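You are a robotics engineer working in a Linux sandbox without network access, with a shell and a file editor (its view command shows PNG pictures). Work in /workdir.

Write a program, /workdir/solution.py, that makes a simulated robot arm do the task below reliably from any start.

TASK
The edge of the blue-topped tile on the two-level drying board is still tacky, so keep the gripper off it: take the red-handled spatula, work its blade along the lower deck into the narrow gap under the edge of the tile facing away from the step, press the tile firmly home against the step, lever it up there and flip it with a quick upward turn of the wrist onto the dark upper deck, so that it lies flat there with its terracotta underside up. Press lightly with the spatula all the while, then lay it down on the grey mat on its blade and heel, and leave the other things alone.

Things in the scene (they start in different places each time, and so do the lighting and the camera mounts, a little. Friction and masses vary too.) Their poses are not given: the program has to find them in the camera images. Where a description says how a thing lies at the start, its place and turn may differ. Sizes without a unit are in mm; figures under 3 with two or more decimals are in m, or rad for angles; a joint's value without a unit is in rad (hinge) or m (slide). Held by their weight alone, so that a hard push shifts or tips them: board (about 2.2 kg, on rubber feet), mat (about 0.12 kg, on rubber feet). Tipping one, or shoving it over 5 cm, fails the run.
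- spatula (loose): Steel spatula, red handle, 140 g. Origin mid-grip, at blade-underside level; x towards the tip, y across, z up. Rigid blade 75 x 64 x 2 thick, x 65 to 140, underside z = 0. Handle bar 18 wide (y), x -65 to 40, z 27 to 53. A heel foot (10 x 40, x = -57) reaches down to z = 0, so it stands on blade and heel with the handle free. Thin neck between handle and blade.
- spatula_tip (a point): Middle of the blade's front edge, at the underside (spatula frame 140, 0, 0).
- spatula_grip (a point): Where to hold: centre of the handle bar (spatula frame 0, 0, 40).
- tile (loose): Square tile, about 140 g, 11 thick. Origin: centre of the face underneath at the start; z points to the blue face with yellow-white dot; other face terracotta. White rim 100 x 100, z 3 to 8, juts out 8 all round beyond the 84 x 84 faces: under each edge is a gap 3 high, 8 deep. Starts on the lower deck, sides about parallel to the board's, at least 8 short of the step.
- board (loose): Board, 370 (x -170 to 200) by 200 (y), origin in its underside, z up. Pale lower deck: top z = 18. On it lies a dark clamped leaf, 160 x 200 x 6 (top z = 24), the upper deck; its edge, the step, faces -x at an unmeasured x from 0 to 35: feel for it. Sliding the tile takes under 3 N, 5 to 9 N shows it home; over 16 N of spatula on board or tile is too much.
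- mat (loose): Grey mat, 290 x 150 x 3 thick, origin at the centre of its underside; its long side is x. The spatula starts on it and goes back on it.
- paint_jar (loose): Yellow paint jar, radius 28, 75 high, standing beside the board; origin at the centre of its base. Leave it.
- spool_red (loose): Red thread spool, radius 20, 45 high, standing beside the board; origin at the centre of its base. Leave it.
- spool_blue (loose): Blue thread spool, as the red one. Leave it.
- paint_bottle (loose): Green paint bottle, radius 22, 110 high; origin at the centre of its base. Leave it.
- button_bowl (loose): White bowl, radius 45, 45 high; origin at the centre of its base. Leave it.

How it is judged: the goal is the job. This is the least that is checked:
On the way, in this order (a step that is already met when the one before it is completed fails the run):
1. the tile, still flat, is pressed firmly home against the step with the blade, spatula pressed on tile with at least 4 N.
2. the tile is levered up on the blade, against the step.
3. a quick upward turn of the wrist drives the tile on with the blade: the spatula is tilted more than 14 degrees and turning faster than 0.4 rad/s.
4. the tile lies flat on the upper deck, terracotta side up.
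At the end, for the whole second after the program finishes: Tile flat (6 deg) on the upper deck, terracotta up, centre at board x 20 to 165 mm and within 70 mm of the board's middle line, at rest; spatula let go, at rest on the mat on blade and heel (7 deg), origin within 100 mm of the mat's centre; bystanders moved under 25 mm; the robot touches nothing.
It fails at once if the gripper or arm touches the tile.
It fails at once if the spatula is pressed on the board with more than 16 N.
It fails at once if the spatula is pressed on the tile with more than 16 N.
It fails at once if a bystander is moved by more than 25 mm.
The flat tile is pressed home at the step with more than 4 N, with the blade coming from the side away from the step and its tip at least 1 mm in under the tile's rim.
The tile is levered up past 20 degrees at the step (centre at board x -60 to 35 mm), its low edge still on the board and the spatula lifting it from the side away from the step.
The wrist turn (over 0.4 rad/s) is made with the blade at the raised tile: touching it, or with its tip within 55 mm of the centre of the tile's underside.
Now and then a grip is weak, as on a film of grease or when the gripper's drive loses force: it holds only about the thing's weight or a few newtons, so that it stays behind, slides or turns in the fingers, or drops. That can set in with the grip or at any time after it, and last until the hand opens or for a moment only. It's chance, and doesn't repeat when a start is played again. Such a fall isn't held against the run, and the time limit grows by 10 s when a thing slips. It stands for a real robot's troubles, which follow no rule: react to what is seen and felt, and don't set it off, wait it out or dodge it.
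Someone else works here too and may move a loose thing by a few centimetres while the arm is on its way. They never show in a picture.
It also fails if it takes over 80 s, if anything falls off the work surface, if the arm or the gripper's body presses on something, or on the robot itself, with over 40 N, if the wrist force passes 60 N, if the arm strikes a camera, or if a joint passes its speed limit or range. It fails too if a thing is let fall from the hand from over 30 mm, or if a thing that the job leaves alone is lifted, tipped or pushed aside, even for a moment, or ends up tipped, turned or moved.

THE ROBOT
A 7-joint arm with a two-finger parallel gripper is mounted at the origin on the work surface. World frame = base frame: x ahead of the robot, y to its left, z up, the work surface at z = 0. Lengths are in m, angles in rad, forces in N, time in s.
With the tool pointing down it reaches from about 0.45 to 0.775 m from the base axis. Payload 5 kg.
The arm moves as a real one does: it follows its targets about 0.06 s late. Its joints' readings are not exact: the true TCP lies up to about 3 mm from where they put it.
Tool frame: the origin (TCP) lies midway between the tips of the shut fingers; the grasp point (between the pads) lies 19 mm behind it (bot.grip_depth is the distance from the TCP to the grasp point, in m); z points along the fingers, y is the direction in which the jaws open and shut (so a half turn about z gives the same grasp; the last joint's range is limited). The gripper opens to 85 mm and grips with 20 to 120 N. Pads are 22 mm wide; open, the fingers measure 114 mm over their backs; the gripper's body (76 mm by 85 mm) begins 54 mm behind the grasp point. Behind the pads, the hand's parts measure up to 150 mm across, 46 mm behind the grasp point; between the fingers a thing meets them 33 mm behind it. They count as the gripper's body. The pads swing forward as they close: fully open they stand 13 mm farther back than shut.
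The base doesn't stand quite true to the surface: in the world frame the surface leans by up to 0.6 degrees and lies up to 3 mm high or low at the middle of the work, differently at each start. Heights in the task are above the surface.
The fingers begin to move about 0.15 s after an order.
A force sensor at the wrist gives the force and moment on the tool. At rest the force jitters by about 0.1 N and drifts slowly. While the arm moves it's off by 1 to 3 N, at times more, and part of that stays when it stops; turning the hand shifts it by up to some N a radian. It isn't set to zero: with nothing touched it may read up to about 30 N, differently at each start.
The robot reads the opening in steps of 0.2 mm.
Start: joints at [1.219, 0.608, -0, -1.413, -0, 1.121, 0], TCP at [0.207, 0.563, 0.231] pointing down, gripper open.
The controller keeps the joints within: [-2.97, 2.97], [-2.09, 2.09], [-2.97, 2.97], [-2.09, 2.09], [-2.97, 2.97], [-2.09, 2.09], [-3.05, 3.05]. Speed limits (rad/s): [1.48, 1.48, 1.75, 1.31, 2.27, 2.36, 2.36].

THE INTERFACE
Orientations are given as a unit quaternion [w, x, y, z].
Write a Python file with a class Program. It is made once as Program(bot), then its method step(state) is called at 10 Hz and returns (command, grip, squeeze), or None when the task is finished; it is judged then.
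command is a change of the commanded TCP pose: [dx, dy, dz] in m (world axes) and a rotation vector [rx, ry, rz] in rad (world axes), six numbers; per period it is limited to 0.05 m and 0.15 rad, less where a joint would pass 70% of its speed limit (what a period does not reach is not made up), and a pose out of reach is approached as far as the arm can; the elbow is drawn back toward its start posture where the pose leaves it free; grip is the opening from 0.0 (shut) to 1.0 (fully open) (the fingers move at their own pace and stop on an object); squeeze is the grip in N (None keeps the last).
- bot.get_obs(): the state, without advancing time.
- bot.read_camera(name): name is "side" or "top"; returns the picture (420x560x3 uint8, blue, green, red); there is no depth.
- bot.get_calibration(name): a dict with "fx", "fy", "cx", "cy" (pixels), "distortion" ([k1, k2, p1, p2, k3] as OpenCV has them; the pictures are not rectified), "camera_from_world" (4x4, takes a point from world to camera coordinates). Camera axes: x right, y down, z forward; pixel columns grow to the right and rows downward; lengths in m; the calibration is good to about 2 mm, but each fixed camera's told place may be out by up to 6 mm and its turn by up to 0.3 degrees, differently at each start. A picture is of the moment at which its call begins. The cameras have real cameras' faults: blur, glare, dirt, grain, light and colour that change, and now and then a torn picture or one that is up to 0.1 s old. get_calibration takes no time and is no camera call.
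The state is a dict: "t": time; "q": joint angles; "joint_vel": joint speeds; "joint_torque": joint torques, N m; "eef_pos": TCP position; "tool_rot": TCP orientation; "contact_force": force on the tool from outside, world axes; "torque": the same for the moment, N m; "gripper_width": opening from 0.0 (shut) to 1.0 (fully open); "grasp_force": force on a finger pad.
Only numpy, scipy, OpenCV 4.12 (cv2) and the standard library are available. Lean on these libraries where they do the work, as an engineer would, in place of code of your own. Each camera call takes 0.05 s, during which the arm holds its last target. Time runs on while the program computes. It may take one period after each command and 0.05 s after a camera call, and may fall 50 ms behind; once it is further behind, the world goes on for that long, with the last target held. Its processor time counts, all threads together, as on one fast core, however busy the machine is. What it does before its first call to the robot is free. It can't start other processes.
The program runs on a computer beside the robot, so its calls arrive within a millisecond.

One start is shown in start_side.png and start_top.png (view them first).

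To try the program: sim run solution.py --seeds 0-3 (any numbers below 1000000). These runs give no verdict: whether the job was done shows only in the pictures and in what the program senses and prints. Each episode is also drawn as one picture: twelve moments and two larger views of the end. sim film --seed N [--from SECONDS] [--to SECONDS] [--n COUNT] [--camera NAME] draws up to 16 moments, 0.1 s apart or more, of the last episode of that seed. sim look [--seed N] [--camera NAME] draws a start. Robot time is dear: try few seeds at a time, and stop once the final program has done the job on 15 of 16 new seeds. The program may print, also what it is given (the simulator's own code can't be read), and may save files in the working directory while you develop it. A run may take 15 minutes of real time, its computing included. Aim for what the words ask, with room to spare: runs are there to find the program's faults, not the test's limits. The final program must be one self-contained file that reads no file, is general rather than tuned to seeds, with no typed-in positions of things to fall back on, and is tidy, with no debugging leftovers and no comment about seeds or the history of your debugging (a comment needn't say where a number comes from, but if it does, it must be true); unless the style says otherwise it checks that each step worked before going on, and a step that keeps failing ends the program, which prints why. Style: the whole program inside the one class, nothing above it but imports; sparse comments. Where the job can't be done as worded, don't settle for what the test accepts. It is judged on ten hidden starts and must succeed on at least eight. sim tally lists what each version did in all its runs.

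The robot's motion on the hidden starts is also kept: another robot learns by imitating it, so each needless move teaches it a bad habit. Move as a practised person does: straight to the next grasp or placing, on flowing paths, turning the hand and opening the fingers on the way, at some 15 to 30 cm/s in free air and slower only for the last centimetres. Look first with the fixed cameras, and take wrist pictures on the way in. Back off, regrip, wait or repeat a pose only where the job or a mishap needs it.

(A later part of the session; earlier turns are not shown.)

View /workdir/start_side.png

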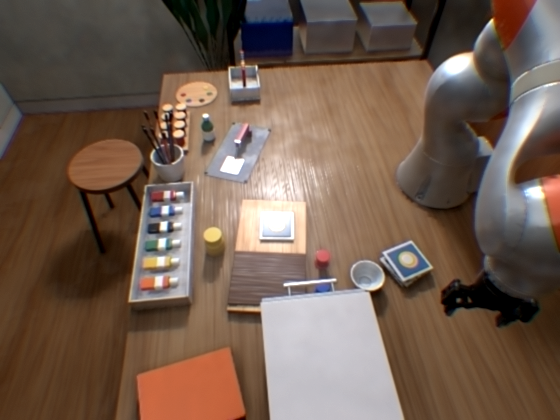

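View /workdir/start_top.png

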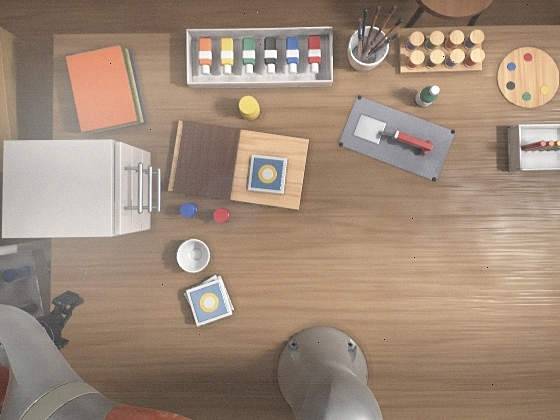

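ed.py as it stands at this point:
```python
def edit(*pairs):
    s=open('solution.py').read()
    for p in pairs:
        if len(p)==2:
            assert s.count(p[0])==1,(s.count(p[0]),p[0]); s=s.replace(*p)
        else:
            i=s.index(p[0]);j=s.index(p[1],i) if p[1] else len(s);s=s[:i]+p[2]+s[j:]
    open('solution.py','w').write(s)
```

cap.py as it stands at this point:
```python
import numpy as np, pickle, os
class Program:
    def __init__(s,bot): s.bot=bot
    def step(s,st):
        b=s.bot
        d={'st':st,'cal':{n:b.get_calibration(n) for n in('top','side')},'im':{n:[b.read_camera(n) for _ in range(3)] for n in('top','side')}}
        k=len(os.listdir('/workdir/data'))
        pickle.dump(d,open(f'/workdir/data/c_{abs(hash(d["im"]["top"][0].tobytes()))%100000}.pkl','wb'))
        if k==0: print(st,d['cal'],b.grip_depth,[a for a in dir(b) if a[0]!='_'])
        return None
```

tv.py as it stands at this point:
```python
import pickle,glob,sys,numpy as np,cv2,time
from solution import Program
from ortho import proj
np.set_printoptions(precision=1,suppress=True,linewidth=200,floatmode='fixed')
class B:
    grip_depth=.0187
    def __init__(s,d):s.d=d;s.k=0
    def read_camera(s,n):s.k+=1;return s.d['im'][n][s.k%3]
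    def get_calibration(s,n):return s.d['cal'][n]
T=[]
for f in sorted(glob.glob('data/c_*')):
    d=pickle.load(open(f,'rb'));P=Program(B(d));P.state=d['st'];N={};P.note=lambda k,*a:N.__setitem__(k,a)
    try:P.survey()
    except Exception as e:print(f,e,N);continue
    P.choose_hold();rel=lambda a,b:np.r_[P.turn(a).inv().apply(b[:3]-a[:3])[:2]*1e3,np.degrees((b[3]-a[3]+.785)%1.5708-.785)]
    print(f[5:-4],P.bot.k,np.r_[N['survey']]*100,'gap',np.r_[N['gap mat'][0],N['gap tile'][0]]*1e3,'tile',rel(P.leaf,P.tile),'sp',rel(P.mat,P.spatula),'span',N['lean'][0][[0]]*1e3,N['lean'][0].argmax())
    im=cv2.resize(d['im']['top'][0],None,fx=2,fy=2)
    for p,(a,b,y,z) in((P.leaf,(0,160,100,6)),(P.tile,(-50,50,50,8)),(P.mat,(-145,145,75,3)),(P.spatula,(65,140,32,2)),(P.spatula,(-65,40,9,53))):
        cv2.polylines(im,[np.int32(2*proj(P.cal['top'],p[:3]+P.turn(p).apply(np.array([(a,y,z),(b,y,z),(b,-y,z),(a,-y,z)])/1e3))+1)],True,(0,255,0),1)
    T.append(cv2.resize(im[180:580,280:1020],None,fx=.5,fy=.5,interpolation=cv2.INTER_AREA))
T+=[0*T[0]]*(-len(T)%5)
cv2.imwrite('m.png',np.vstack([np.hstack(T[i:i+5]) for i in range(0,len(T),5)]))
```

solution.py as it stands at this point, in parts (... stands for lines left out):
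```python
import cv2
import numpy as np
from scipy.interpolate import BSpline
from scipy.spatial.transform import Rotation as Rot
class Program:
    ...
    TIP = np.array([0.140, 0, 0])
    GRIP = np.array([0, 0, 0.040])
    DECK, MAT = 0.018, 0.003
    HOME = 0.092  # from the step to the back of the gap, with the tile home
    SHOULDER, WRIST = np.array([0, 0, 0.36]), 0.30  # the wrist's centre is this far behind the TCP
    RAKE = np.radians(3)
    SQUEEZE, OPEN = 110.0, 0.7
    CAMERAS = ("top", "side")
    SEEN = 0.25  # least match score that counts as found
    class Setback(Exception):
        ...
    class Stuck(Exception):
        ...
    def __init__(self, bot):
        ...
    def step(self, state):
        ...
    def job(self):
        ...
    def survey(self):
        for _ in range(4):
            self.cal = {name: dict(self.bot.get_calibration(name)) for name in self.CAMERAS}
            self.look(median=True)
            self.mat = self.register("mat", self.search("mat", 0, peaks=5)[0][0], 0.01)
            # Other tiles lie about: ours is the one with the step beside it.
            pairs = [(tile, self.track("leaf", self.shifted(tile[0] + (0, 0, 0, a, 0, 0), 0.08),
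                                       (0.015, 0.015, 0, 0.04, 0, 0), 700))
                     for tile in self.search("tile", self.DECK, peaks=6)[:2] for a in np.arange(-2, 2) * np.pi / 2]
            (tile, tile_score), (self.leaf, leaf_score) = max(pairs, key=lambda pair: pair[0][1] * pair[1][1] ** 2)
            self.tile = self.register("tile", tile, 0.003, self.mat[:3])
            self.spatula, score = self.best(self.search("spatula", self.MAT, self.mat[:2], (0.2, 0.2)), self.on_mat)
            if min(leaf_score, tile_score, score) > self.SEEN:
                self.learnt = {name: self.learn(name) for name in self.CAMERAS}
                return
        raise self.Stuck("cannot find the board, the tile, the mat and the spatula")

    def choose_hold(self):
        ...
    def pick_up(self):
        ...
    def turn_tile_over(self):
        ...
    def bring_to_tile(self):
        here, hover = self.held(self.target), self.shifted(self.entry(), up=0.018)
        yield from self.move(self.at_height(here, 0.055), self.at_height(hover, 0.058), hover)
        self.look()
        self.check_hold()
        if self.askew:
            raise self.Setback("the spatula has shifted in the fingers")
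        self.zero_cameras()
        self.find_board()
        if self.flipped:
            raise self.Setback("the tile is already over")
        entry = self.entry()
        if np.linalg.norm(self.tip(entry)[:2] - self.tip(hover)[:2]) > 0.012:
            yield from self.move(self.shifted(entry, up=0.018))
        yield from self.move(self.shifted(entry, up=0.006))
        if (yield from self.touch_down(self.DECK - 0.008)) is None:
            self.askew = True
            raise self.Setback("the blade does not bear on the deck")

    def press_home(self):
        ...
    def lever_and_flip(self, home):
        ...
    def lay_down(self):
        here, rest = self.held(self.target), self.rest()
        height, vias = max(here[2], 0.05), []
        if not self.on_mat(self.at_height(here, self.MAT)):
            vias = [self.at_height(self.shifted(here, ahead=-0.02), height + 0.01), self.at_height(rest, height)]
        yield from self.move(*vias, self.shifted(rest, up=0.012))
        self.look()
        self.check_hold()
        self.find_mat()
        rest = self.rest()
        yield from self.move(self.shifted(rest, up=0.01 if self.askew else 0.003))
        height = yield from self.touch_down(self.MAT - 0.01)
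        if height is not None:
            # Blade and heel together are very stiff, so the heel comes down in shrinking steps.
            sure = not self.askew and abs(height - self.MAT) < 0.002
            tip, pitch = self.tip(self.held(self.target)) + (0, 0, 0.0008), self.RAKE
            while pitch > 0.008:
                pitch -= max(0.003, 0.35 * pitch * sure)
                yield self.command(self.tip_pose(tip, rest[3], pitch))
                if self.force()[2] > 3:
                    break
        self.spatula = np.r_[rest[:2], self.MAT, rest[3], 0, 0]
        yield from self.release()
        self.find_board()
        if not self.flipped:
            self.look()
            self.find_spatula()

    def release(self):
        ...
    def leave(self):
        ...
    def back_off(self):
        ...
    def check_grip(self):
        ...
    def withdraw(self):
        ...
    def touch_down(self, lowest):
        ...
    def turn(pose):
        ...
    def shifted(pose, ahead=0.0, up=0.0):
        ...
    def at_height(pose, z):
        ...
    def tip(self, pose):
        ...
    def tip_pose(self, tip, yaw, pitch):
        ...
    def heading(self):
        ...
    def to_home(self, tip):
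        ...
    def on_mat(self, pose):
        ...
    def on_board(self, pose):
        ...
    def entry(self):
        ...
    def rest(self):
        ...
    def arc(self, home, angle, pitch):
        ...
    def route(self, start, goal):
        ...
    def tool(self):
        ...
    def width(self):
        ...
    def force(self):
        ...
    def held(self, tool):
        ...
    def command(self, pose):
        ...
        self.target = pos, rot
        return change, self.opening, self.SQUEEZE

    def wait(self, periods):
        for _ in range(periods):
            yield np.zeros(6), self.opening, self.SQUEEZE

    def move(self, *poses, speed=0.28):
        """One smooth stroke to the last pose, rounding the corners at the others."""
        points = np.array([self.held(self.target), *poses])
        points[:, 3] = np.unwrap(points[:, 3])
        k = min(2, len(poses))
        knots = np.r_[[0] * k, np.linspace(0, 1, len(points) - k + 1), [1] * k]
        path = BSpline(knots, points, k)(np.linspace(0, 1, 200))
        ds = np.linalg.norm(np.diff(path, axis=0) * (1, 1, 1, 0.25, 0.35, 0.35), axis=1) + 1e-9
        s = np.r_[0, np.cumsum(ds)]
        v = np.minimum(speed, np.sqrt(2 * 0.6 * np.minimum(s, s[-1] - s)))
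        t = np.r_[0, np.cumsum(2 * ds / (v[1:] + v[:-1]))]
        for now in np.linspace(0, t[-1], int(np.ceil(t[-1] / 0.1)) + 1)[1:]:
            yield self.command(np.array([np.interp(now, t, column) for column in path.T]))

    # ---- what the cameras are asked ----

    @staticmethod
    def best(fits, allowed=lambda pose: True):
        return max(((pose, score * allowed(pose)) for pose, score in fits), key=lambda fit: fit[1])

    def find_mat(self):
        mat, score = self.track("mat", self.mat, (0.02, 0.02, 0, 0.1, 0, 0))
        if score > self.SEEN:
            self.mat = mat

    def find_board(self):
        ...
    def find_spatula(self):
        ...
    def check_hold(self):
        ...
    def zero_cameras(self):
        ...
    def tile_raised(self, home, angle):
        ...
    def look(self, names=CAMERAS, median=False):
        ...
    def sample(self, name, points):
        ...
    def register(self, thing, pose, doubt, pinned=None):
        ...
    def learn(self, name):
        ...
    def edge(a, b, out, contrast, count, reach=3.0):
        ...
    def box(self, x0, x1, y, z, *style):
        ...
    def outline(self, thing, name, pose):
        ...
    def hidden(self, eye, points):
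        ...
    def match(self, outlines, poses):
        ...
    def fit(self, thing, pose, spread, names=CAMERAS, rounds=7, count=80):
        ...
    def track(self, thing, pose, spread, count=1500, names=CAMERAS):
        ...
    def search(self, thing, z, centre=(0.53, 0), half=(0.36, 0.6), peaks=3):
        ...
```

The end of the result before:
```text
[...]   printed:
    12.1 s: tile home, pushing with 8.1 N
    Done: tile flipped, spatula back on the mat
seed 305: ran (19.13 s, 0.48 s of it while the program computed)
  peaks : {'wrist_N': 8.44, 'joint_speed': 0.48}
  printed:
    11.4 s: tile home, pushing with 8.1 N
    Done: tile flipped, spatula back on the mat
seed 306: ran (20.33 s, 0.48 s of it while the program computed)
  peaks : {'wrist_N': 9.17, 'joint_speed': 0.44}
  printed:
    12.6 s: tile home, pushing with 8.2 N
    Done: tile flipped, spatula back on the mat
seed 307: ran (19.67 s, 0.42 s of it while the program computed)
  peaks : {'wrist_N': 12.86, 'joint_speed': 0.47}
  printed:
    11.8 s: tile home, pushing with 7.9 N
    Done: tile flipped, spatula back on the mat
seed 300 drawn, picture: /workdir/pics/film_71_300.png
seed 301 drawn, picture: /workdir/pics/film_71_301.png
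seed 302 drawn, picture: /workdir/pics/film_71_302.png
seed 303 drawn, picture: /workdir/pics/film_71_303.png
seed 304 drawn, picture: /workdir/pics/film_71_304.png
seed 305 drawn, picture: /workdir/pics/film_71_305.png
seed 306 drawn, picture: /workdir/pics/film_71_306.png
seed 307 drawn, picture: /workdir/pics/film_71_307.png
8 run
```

```bash
cd /workdir; sim run solution.py --seeds 308-315 | sed 's/(forces.*limit)//' | grep -v drawn; sim film --seed 307 --from 11.9 --to 13.9 --n 16; cat > ends.py <<'E'
import cv2,glob,numpy as np,sys
T=[]
for s in range(int(sys.argv[1]),int(sys.argv[1])+16):
    im=cv2.imread(glob.glob(f'pics/film_*_{s}.png')[0]) if s!=307 else cv2.imread('pics/film_71_307.png')
    t=im[775:1035,140:580].copy();cv2.putText(t,str(s),(5,250),0,.7,(0,255,0),2);T.append(t)
cv2.imwrite('m.png',np.vstack([np.hstack(T[i:i+4]) for i in range(0,16,4)]))
E
python3 ends.py 300
```

View /workdir/m.png

```text
seed 308: ran (19.73 s, 0.48 s of it while the program computed)
  peaks : {'wrist_N': 8.23, 'joint_speed': 0.5}
  printed:
    11.9 s: tile home, pushing with 7.9 N
    Done: tile flipped, spatula back on the mat
seed 309: ran (24.02 s, 0.47 s of it while the program computed)
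  peaks : {'wrist_N': 10.07, 'joint_speed': 0.51}
  printed:
    6.0 s: the grip has gone weak
    16.4 s: tile home, pushing with 9.0 N
    Done: tile flipped, spatula back on the mat
seed 310: ran (20.02 s, 0.47 s of it while the program computed)
  peaks : {'wrist_N': 8.25, 'joint_speed': 0.52}
  printed:
    12.0 s: tile home, pushing with 7.8 N
    Done: tile flipped, spatula back on the mat
seed 311: ran (18.72 s, 0.47 s of it while the program computed)
  peaks : {'wrist_N': 9.5, 'joint_speed': 0.48}
  printed:
    11.0 s: tile home, pushing with 9.0 N
    Done: tile flipped, spatula back on the mat
seed 312: ran (18.68 s, 0.53 s of it while the program computed)
  peaks : {'wrist_N': 9.43, 'joint_speed': 0.7}
  printed:
    11.1 s: tile home, pushing with 8.3 N
    Done: tile flipped, spatula back on the mat
seed 313: ran (19.52 s, 0.57 s of it while the program computed)
  peaks : {'wrist_N': 11.43, 'joint_speed': 0.45}
  printed:
    11.7 s: tile home, pushing with 8.3 N
    Done: tile flipped, spatula back on the mat
seed 314: ran (18.66 s, 0.51 s of it while the program computed)
  peaks : {'wrist_N': 13.16, 'joint_speed': 0.59}
  printed:
    11.0 s: tile home, pushing with 8.6 N
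    Done: tile flipped, spatula back on the mat
seed 315: ran (19.01 s, 0.46 s of it while the program computed)
  peaks : {'wrist_N': 10.79, 'joint_speed': 0.48}
  printed:
    11.4 s: tile home, pushing with 8.5 N
    Done: tile flipped, spatula back on the mat
8 run
picture: /workdir/pics/part_0_307.png
```

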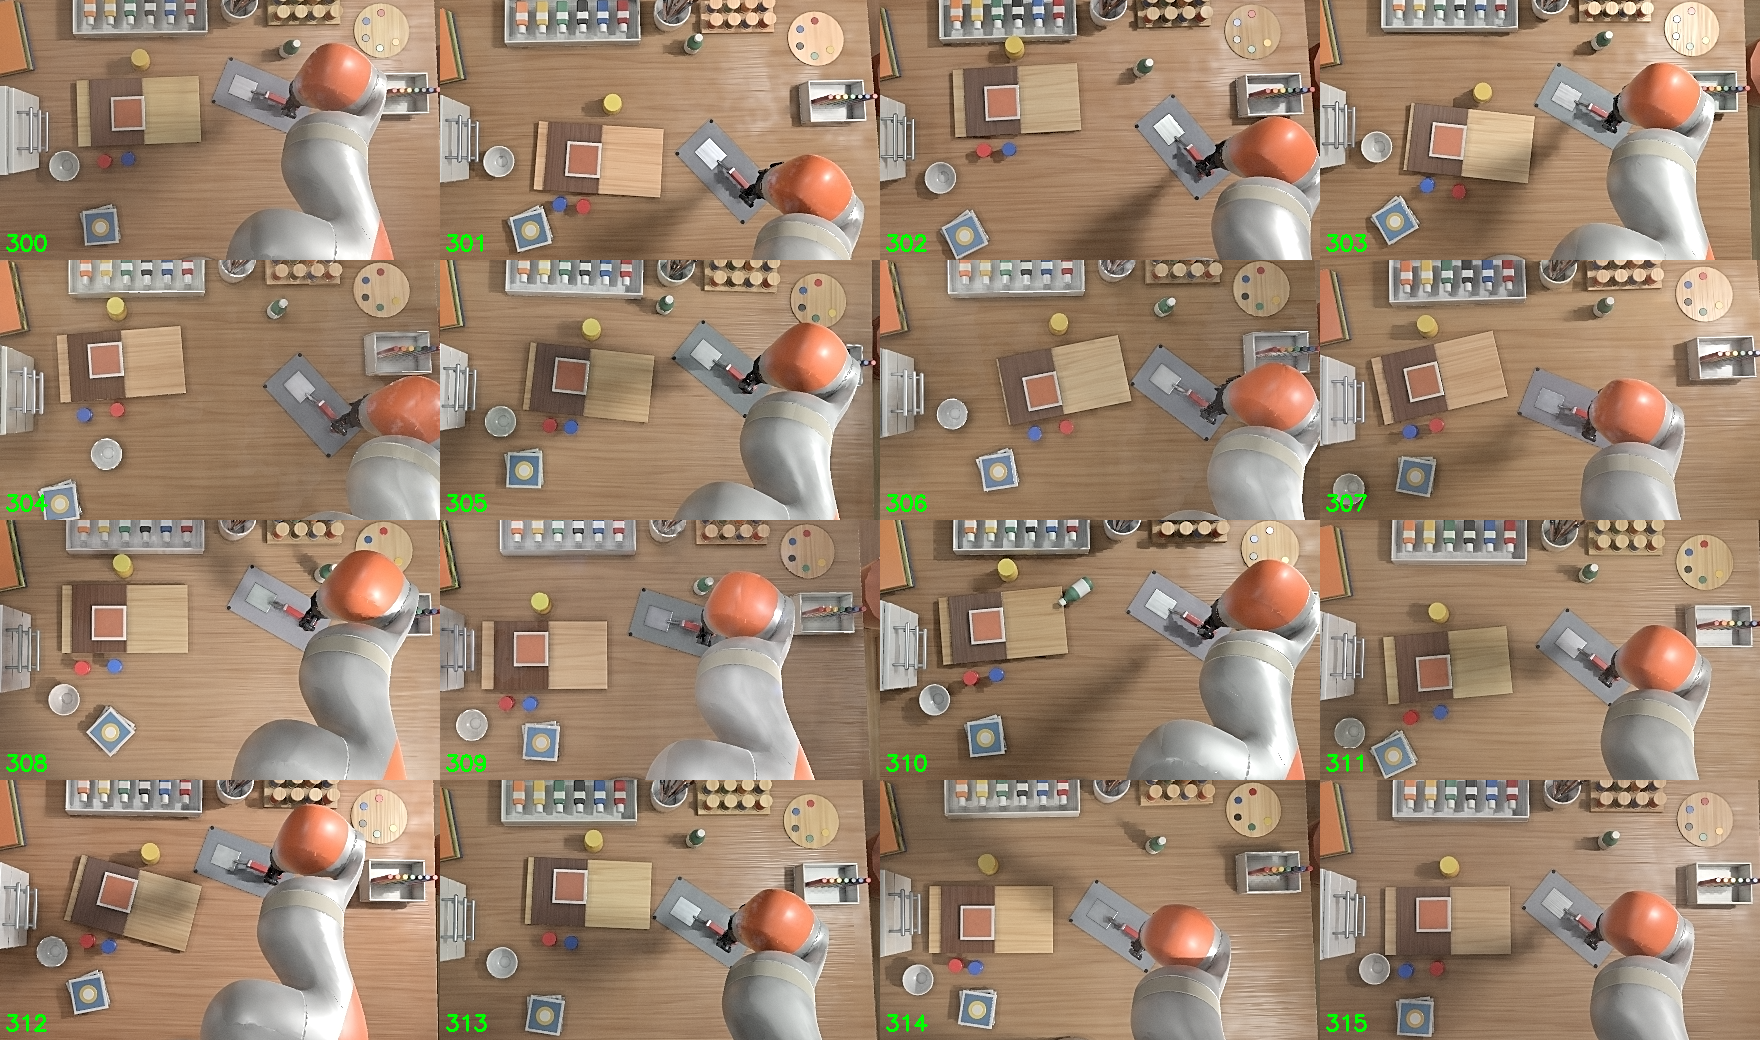

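```bash
cd /workdir; sim film --seed 310 --from 3.6 --to 8.1 --n 16 --camera side; ls pics/*_310.png
```

```text
picture: /workdir/pics/part_1_310.png
pics/film_79_310.png
pics/part_1_310.png
```

View /workdir/pics/part_1_310.png

View /workdir/pics/film_79_310.png

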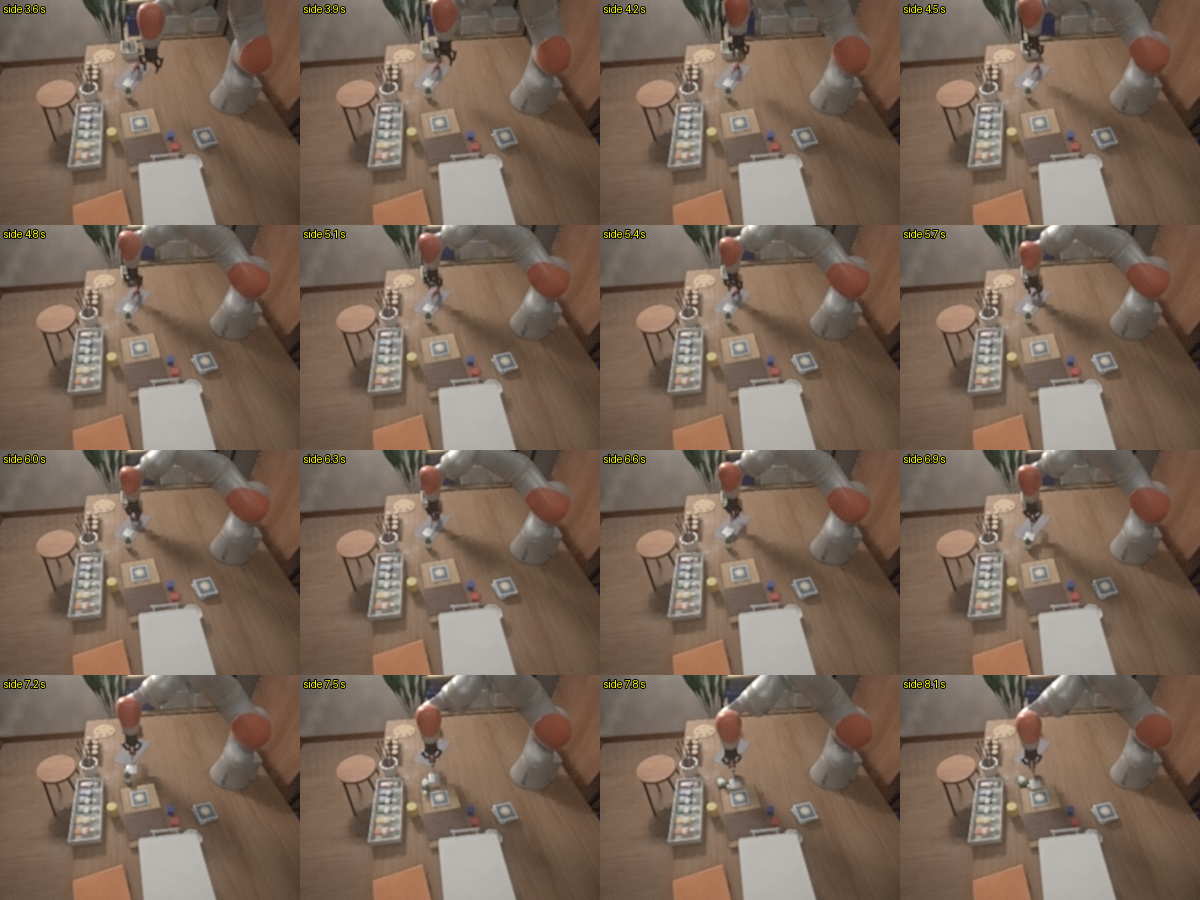

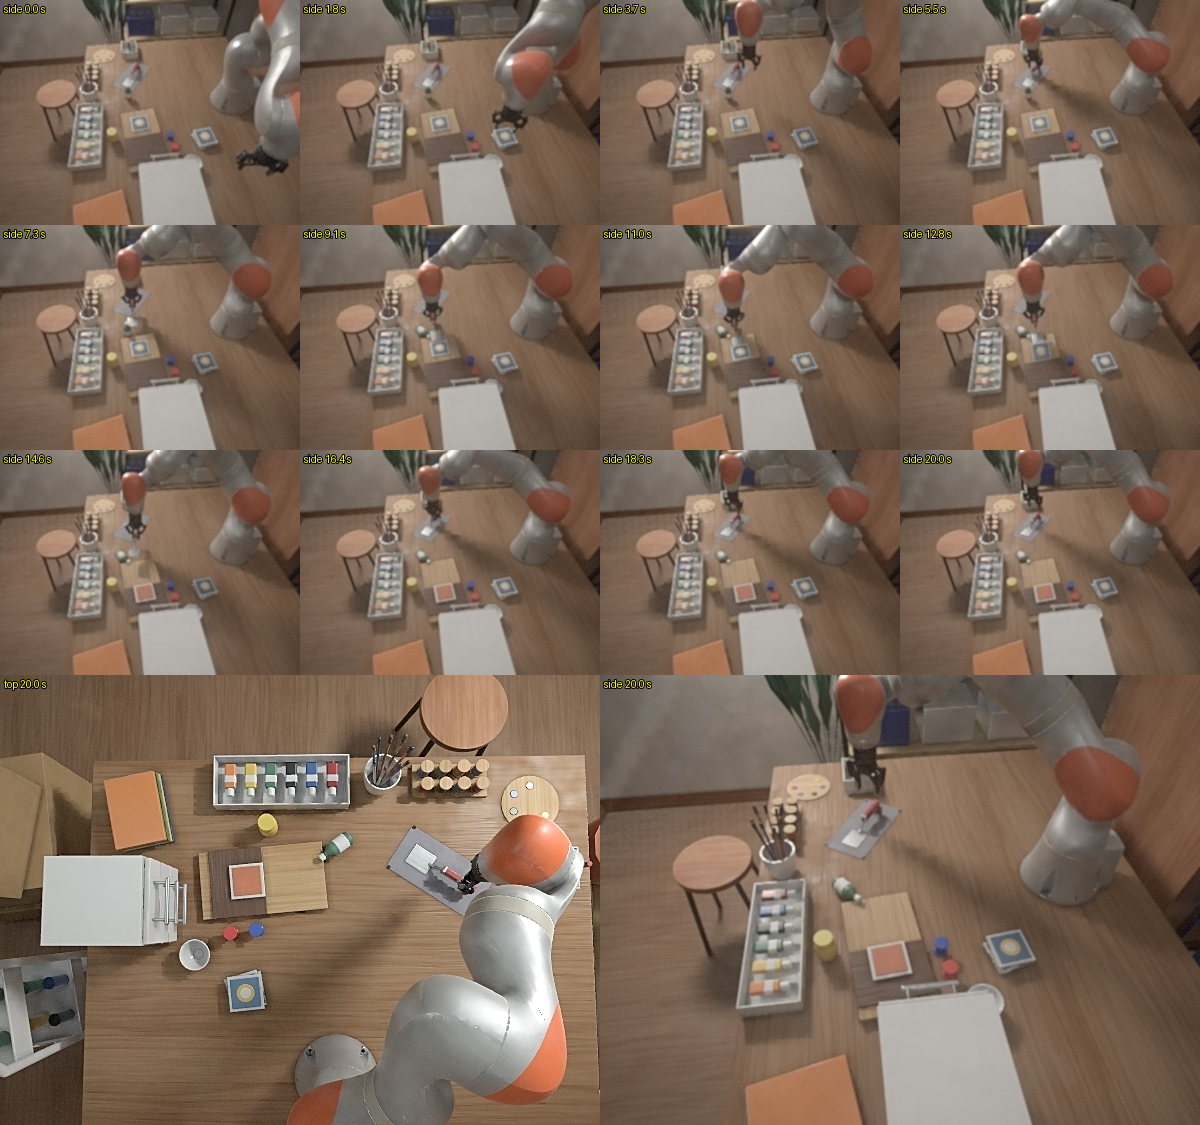

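```bash
cd /workdir; rm -f l.txt; for s in 310 $(seq 400 446); do sim look --seed $s --camera top | cut -d' ' -f2 >> l.txt; done; python3 - <<'E'
import cv2,numpy as np
T=[cv2.resize(cv2.imread(f.strip())[50:320,110:560],None,fx=.7,fy=.7,interpolation=cv2.INTER_AREA) for f in open('l.txt')]
cv2.imwrite('m1.png',np.vstack([np.hstack(T[i:i+6]) for i in range(0,48,6)]))
E
```

View /workdir/m1.png

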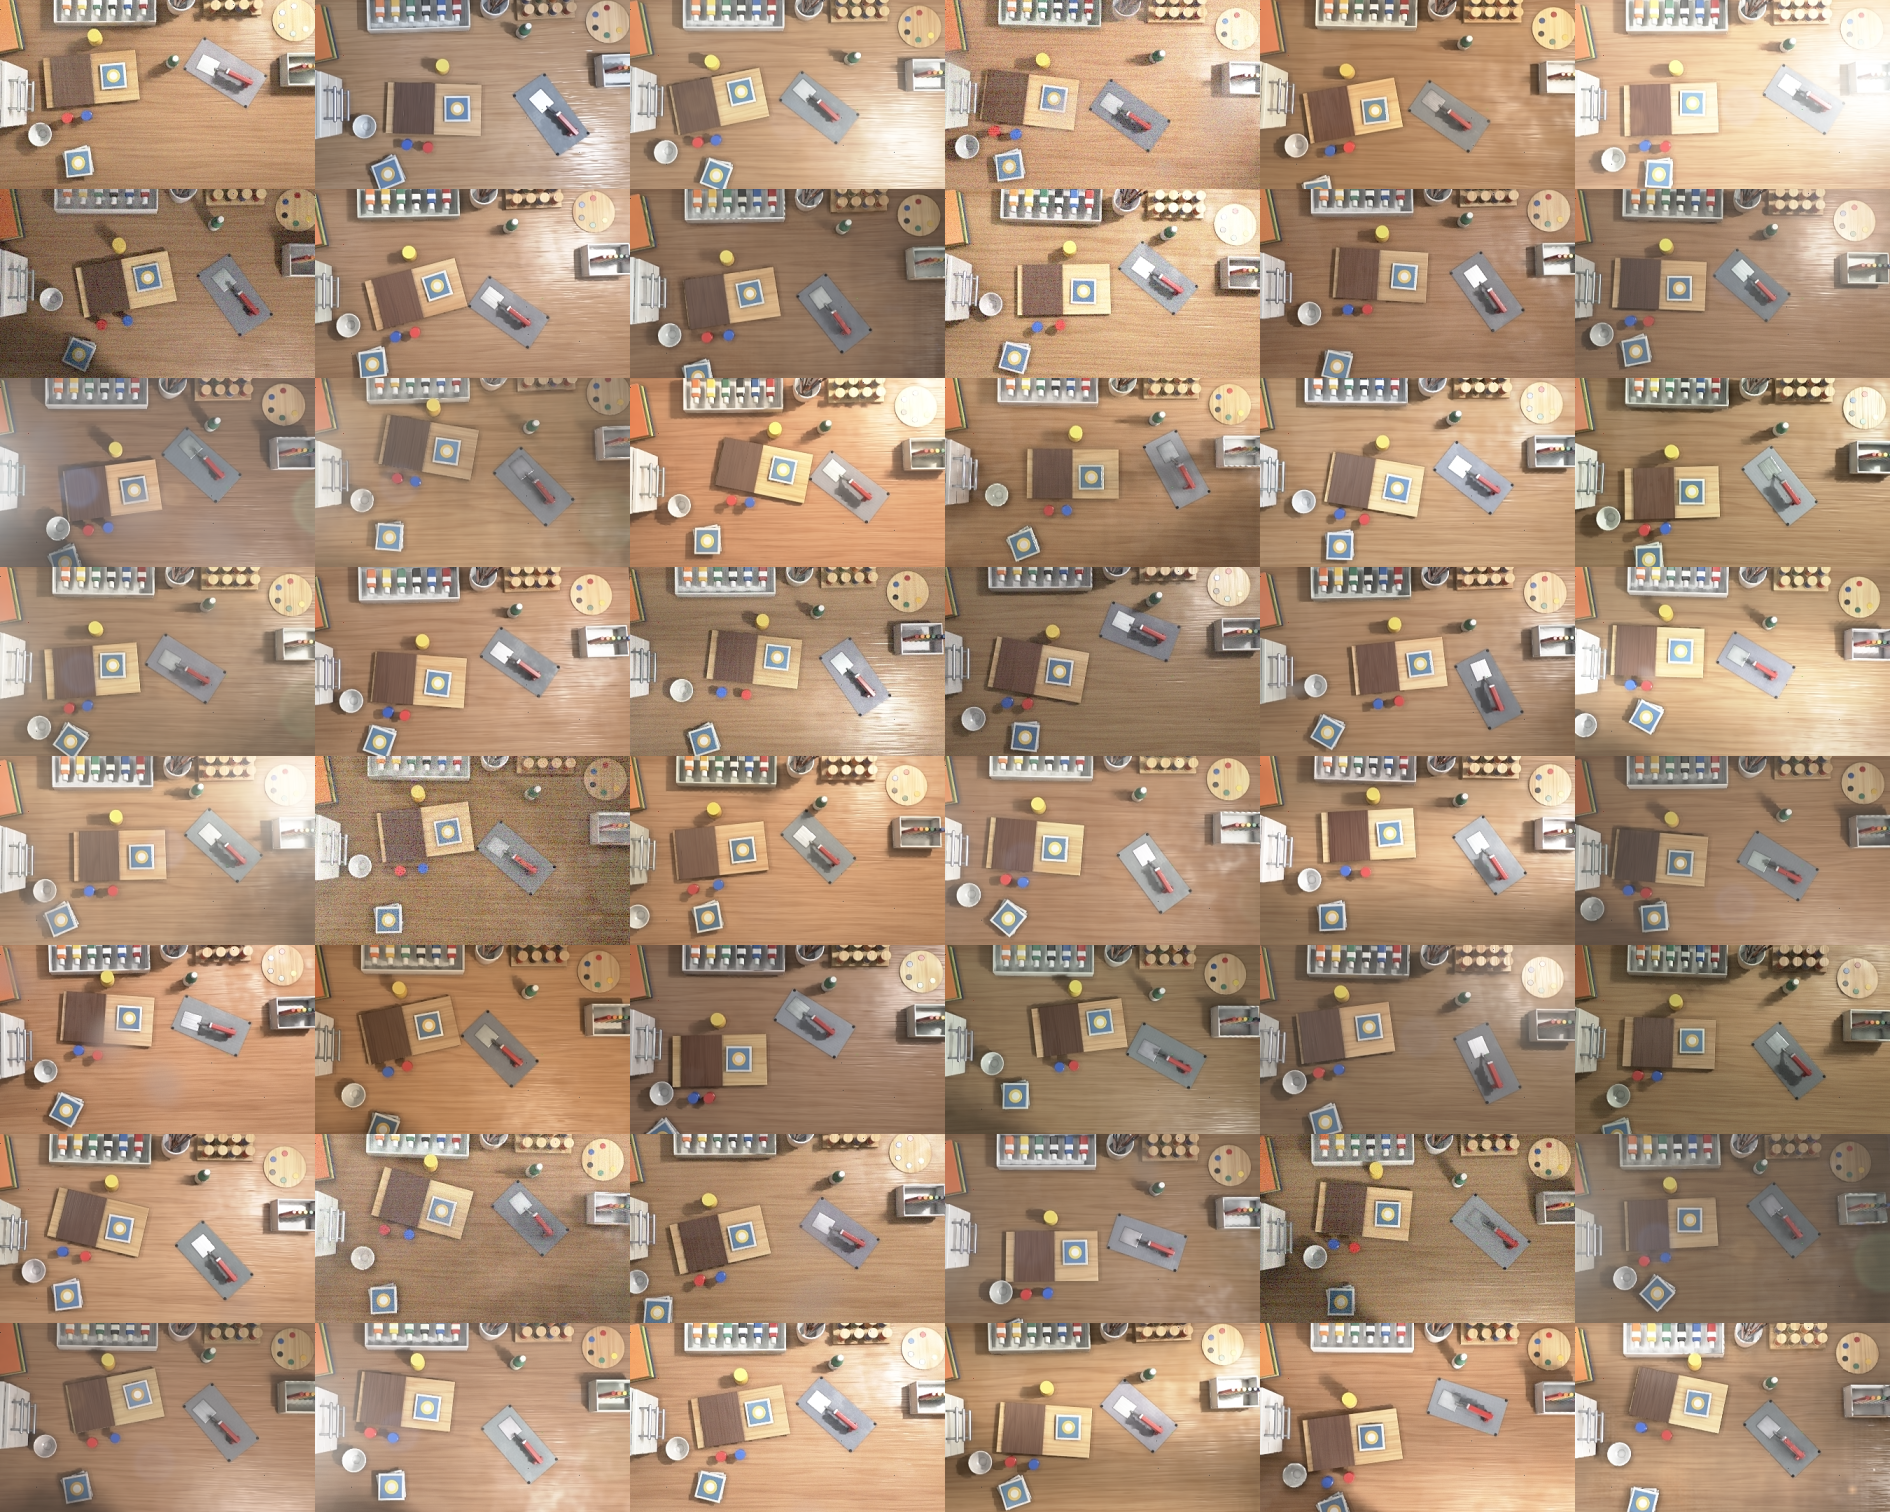

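```bash
cd /workdir; python3 - <<'E'
from ed import edit
edit(
('''for name in self.CAMERAS}
                return
''','''for name in self.CAMERAS}
                self.bottle = self.find_bottle()
                return
'''),
('''    def find_mat(self):''','''    def find_bottle(self):
        """The spot round the carrying route where both cameras see green at the bottle's shoulder."""
        middle = (self.spatula[:2] + self.tile[:2]) / 2
        grid = np.mgrid[-0.3:0.3:0.004, -0.3:0.3:0.004, 0.07:1][..., 0].transpose(1, 2, 0) + (*middle, 0)
        reds = [self.sample(name, grid)[..., 1] for name in self.CAMERAS]
        green = np.min([cv2.GaussianBlur(a, (0, 0), 8) - cv2.GaussianBlur(a, (0, 0), 2.5) for a in reds], axis=0)
        return grid.reshape(-1, 3)[green.argmax(), :2]

    def find_mat(self):'''),
('''    def move(self, *poses''','''        points = np.array([self.held''','''    def path(self, poses):
        """A smooth curve to the last pose that rounds the corners at the others."""
'''),
('''        path = BSpline(knots, points, k)(np.linspace(0, 1, 200))
''','''        return BSpline(knots, points, k)(np.linspace(0, 1, 200))

    def carry(self, *poses):
        """Move the spatula by these poses, or over the top if they lead too near the bottle."""
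        path = self.path(poses)
        gap = np.min([np.linalg.norm(path[:, :2] + self.turn(path).apply((x, 0, 0))[:, :2] - self.bottle, axis=1)
                      - radius - 0.022 for x, radius in ((0, 0.075), (0.105, 0.048))], axis=0)
        if gap.min() < min(0.04, gap[0] - 0.003, gap[-1] - 0.003):
            start, goal = path[0], poses[-1]
            poses = [*map(self.at_height, (start, start, goal, goal), (0.11, 0.17, 0.17, 0.11)), goal]
        yield from self.move(*poses)

    def move(self, *poses, speed=0.28):
        path = self.path(poses)
'''),
('self.move(self.at_height(here, 0.055)','self.carry(self.at_height(here, 0.055)'),
('self.move(*vias, self.shifted(rest','self.carry(*vias, self.shifted(rest'),
)
s=open('tv.py').read()
s=s.replace("    T.append(cv2.resize(im[180:580,280:1020]","    cv2.circle(im,np.int32(2*proj(P.cal['top'],np.r_[P.bottle,.07])),30,(255,0,255),3)\n    T.append(cv2.resize(im[90:490,280:1020]")
open('tv.py','w').write(s)
E
python3 tv.py >/dev/null; sim run solution.py --seeds 310
```

View /workdir/m.png

```text
seed 310: ran (20.0 s, 0.55 s of it while the program computed)
  peaks (forces smoothed over 0.04 s; joint_speed as a share of its limit): {'wrist_N': 8.41, 'joint_speed': 0.52}
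  printed:
    11.9 s: tile home, pushing with 8.1 N
    Done: tile flipped, spatula back on the mat
seed 310 drawn, picture: /workdir/pics/film_80_310.png
1 run
Traceback (most recent call last):
  File "/workdir/tv.py", line 16, in <module>
    print(f[5:-4],P.bot.k,np.r_[N['survey']]*100,'gap',np.r_[N['gap mat'][0],N['gap tile'][0]]*1e3,'tile',rel(P.leaf,P.tile),'sp',rel(P.mat,P.spatula),'span',N['lean'][0][[0]]*1e3,N['lean'][0].argmax())
                                ~^^^^^^^^^^
KeyError: 'survey'
```

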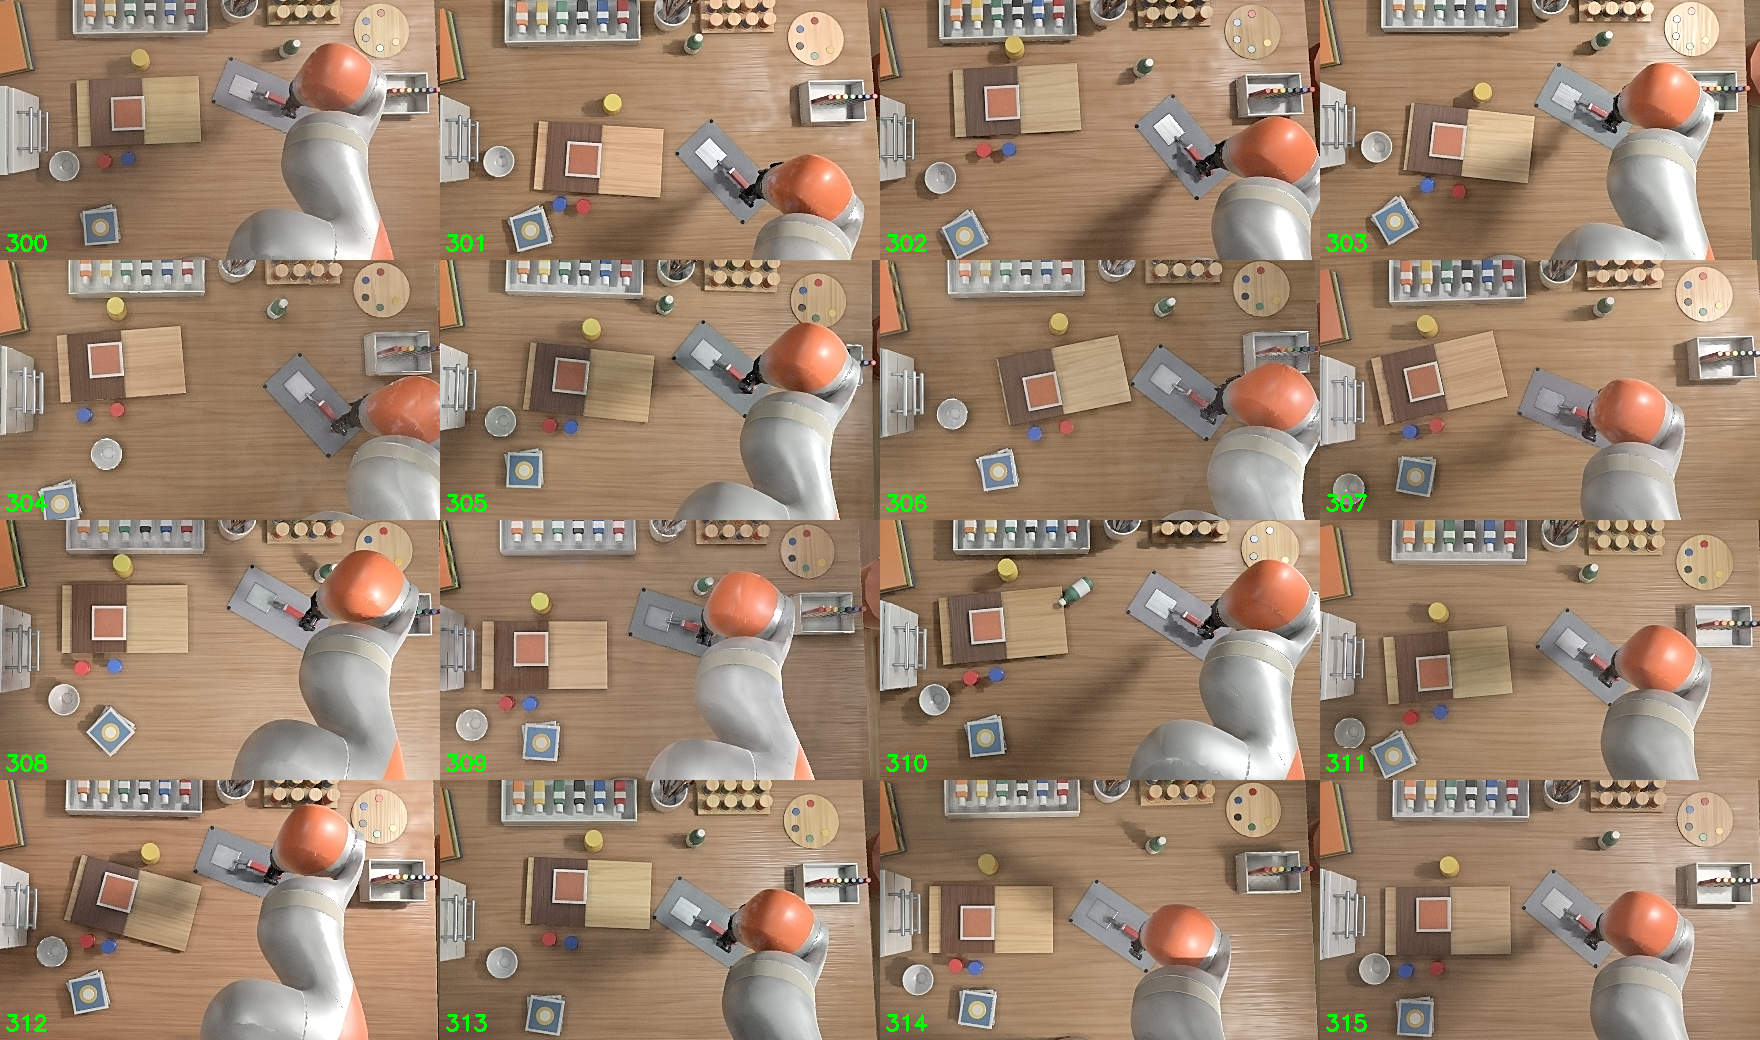

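```bash
cd /workdir; sim run cap.py --seeds 310 | tail -1; cat > tb.py <<'E'
import pickle,glob,os,numpy as np,cv2
from solution import Program
class B:
    grip_depth=.0187
    def __init__(s,d):s.d=d;s.k=0
    def read_camera(s,n):s.k+=1;return s.d['im'][n][s.k%3]
    def get_calibration(s,n):return s.d['cal'][n]
T=[]
for f in sorted(glob.glob('data/c_*'),key=os.path.getmtime)[::-1]:
    d=pickle.load(open(f,'rb'));P=Program(B(d));P.state=d['st'];P.survey()
    g=np.mgrid[.85:.3:-.003,.2:-.45:-.003,.07:1][...,0].transpose(1,2,0)
    im=cv2.cvtColor(np.uint8(sum(P.sample(n,g) for n in P.CAMERAS)/2),cv2.COLOR_Lab2BGR)
    cv2.circle(im,(int((.2-P.bottle[1])/.003),int((.85-P.bottle[0])/.003)),12,(255,0,255),1)
    P.choose_hold();P.target=P.tool();P.command(P.spatula);h=P.shifted(P.entry(),up=.018)
    P.move=lambda *p:iter([len(p)])
    if next(P.carry(P.at_height(P.spatula,.055),P.at_height(h,.058),h))>3:cv2.putText(im,'HIGH',(5,175),0,.6,(0,255,0),2)
    T.append(im)
T+=[0*T[0]]*(-len(T)%8)
cv2.imwrite('b.png',np.vstack([np.hstack(T[i:i+8]) for i in range(0,len(T),8)]))
E
python3 tb.py
```

View /workdir/b.png

```text
1 run
```

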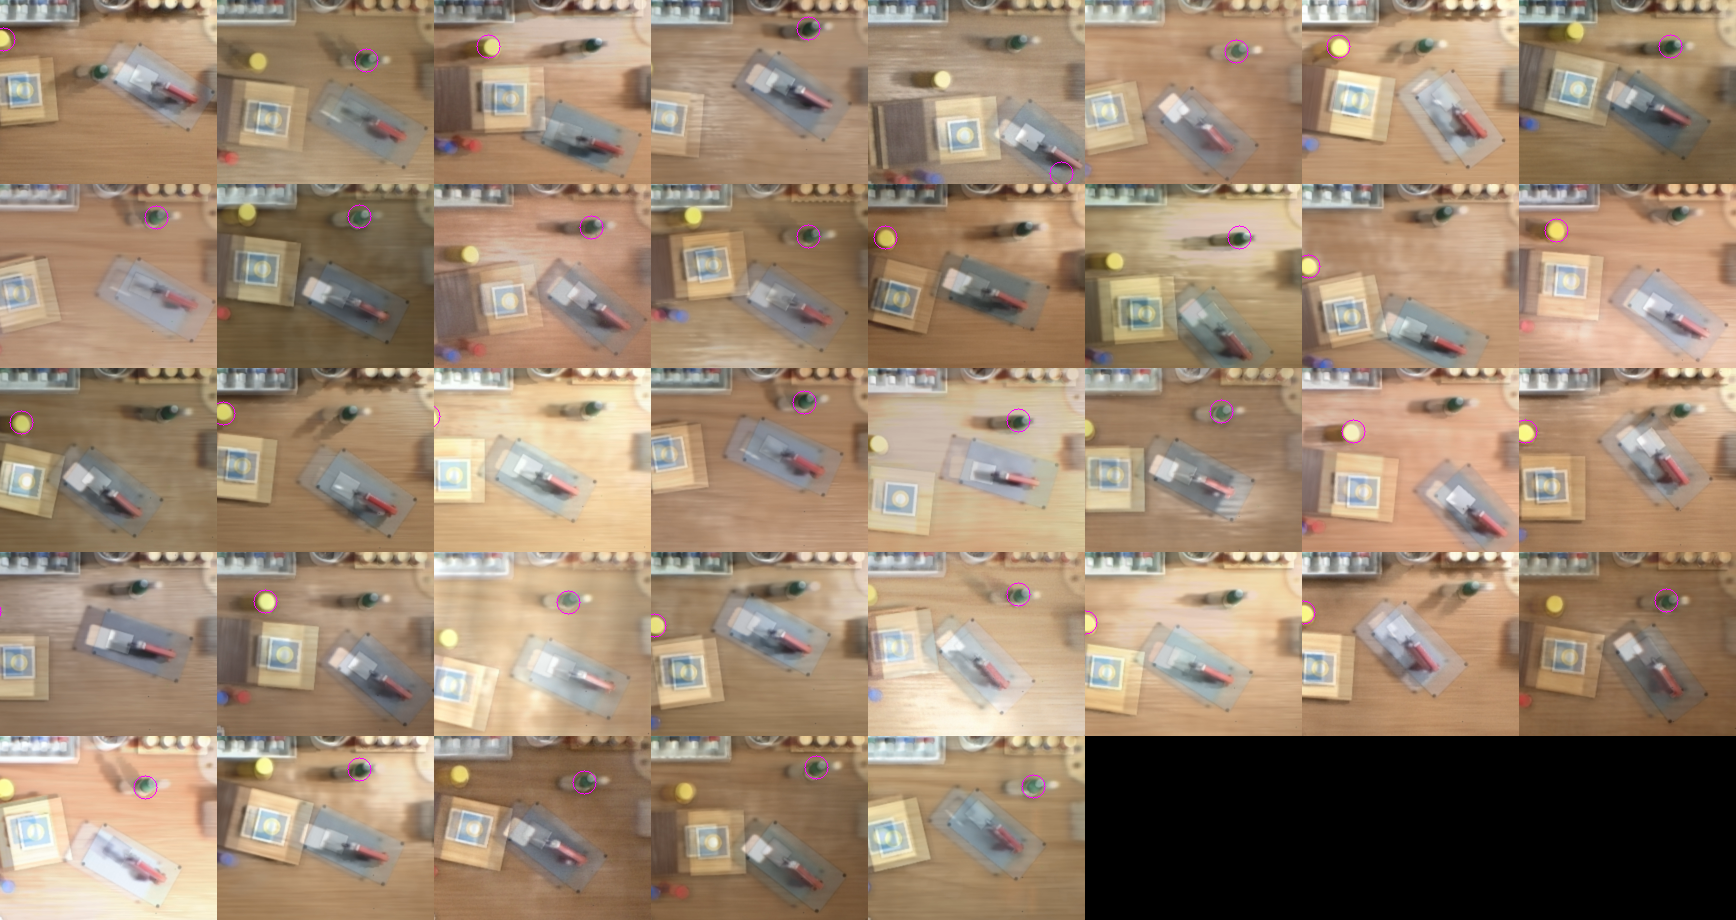

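```bash
cd /workdir; python3 - <<'E'
from ed import edit
edit(('''        reds = [''','''        return grid.reshape''','''        plans = [self.sample(name, grid) @ np.float32((-0.08, -1, -0.1)) for name in self.CAMERAS]
        green = np.min([cv2.GaussianBlur(plan, (0, 0), 2) - np.median(plan) for plan in plans], axis=0)
'''),('see green at','see dark green at'))
E
python3 tb.py
```

View /workdir/b.png

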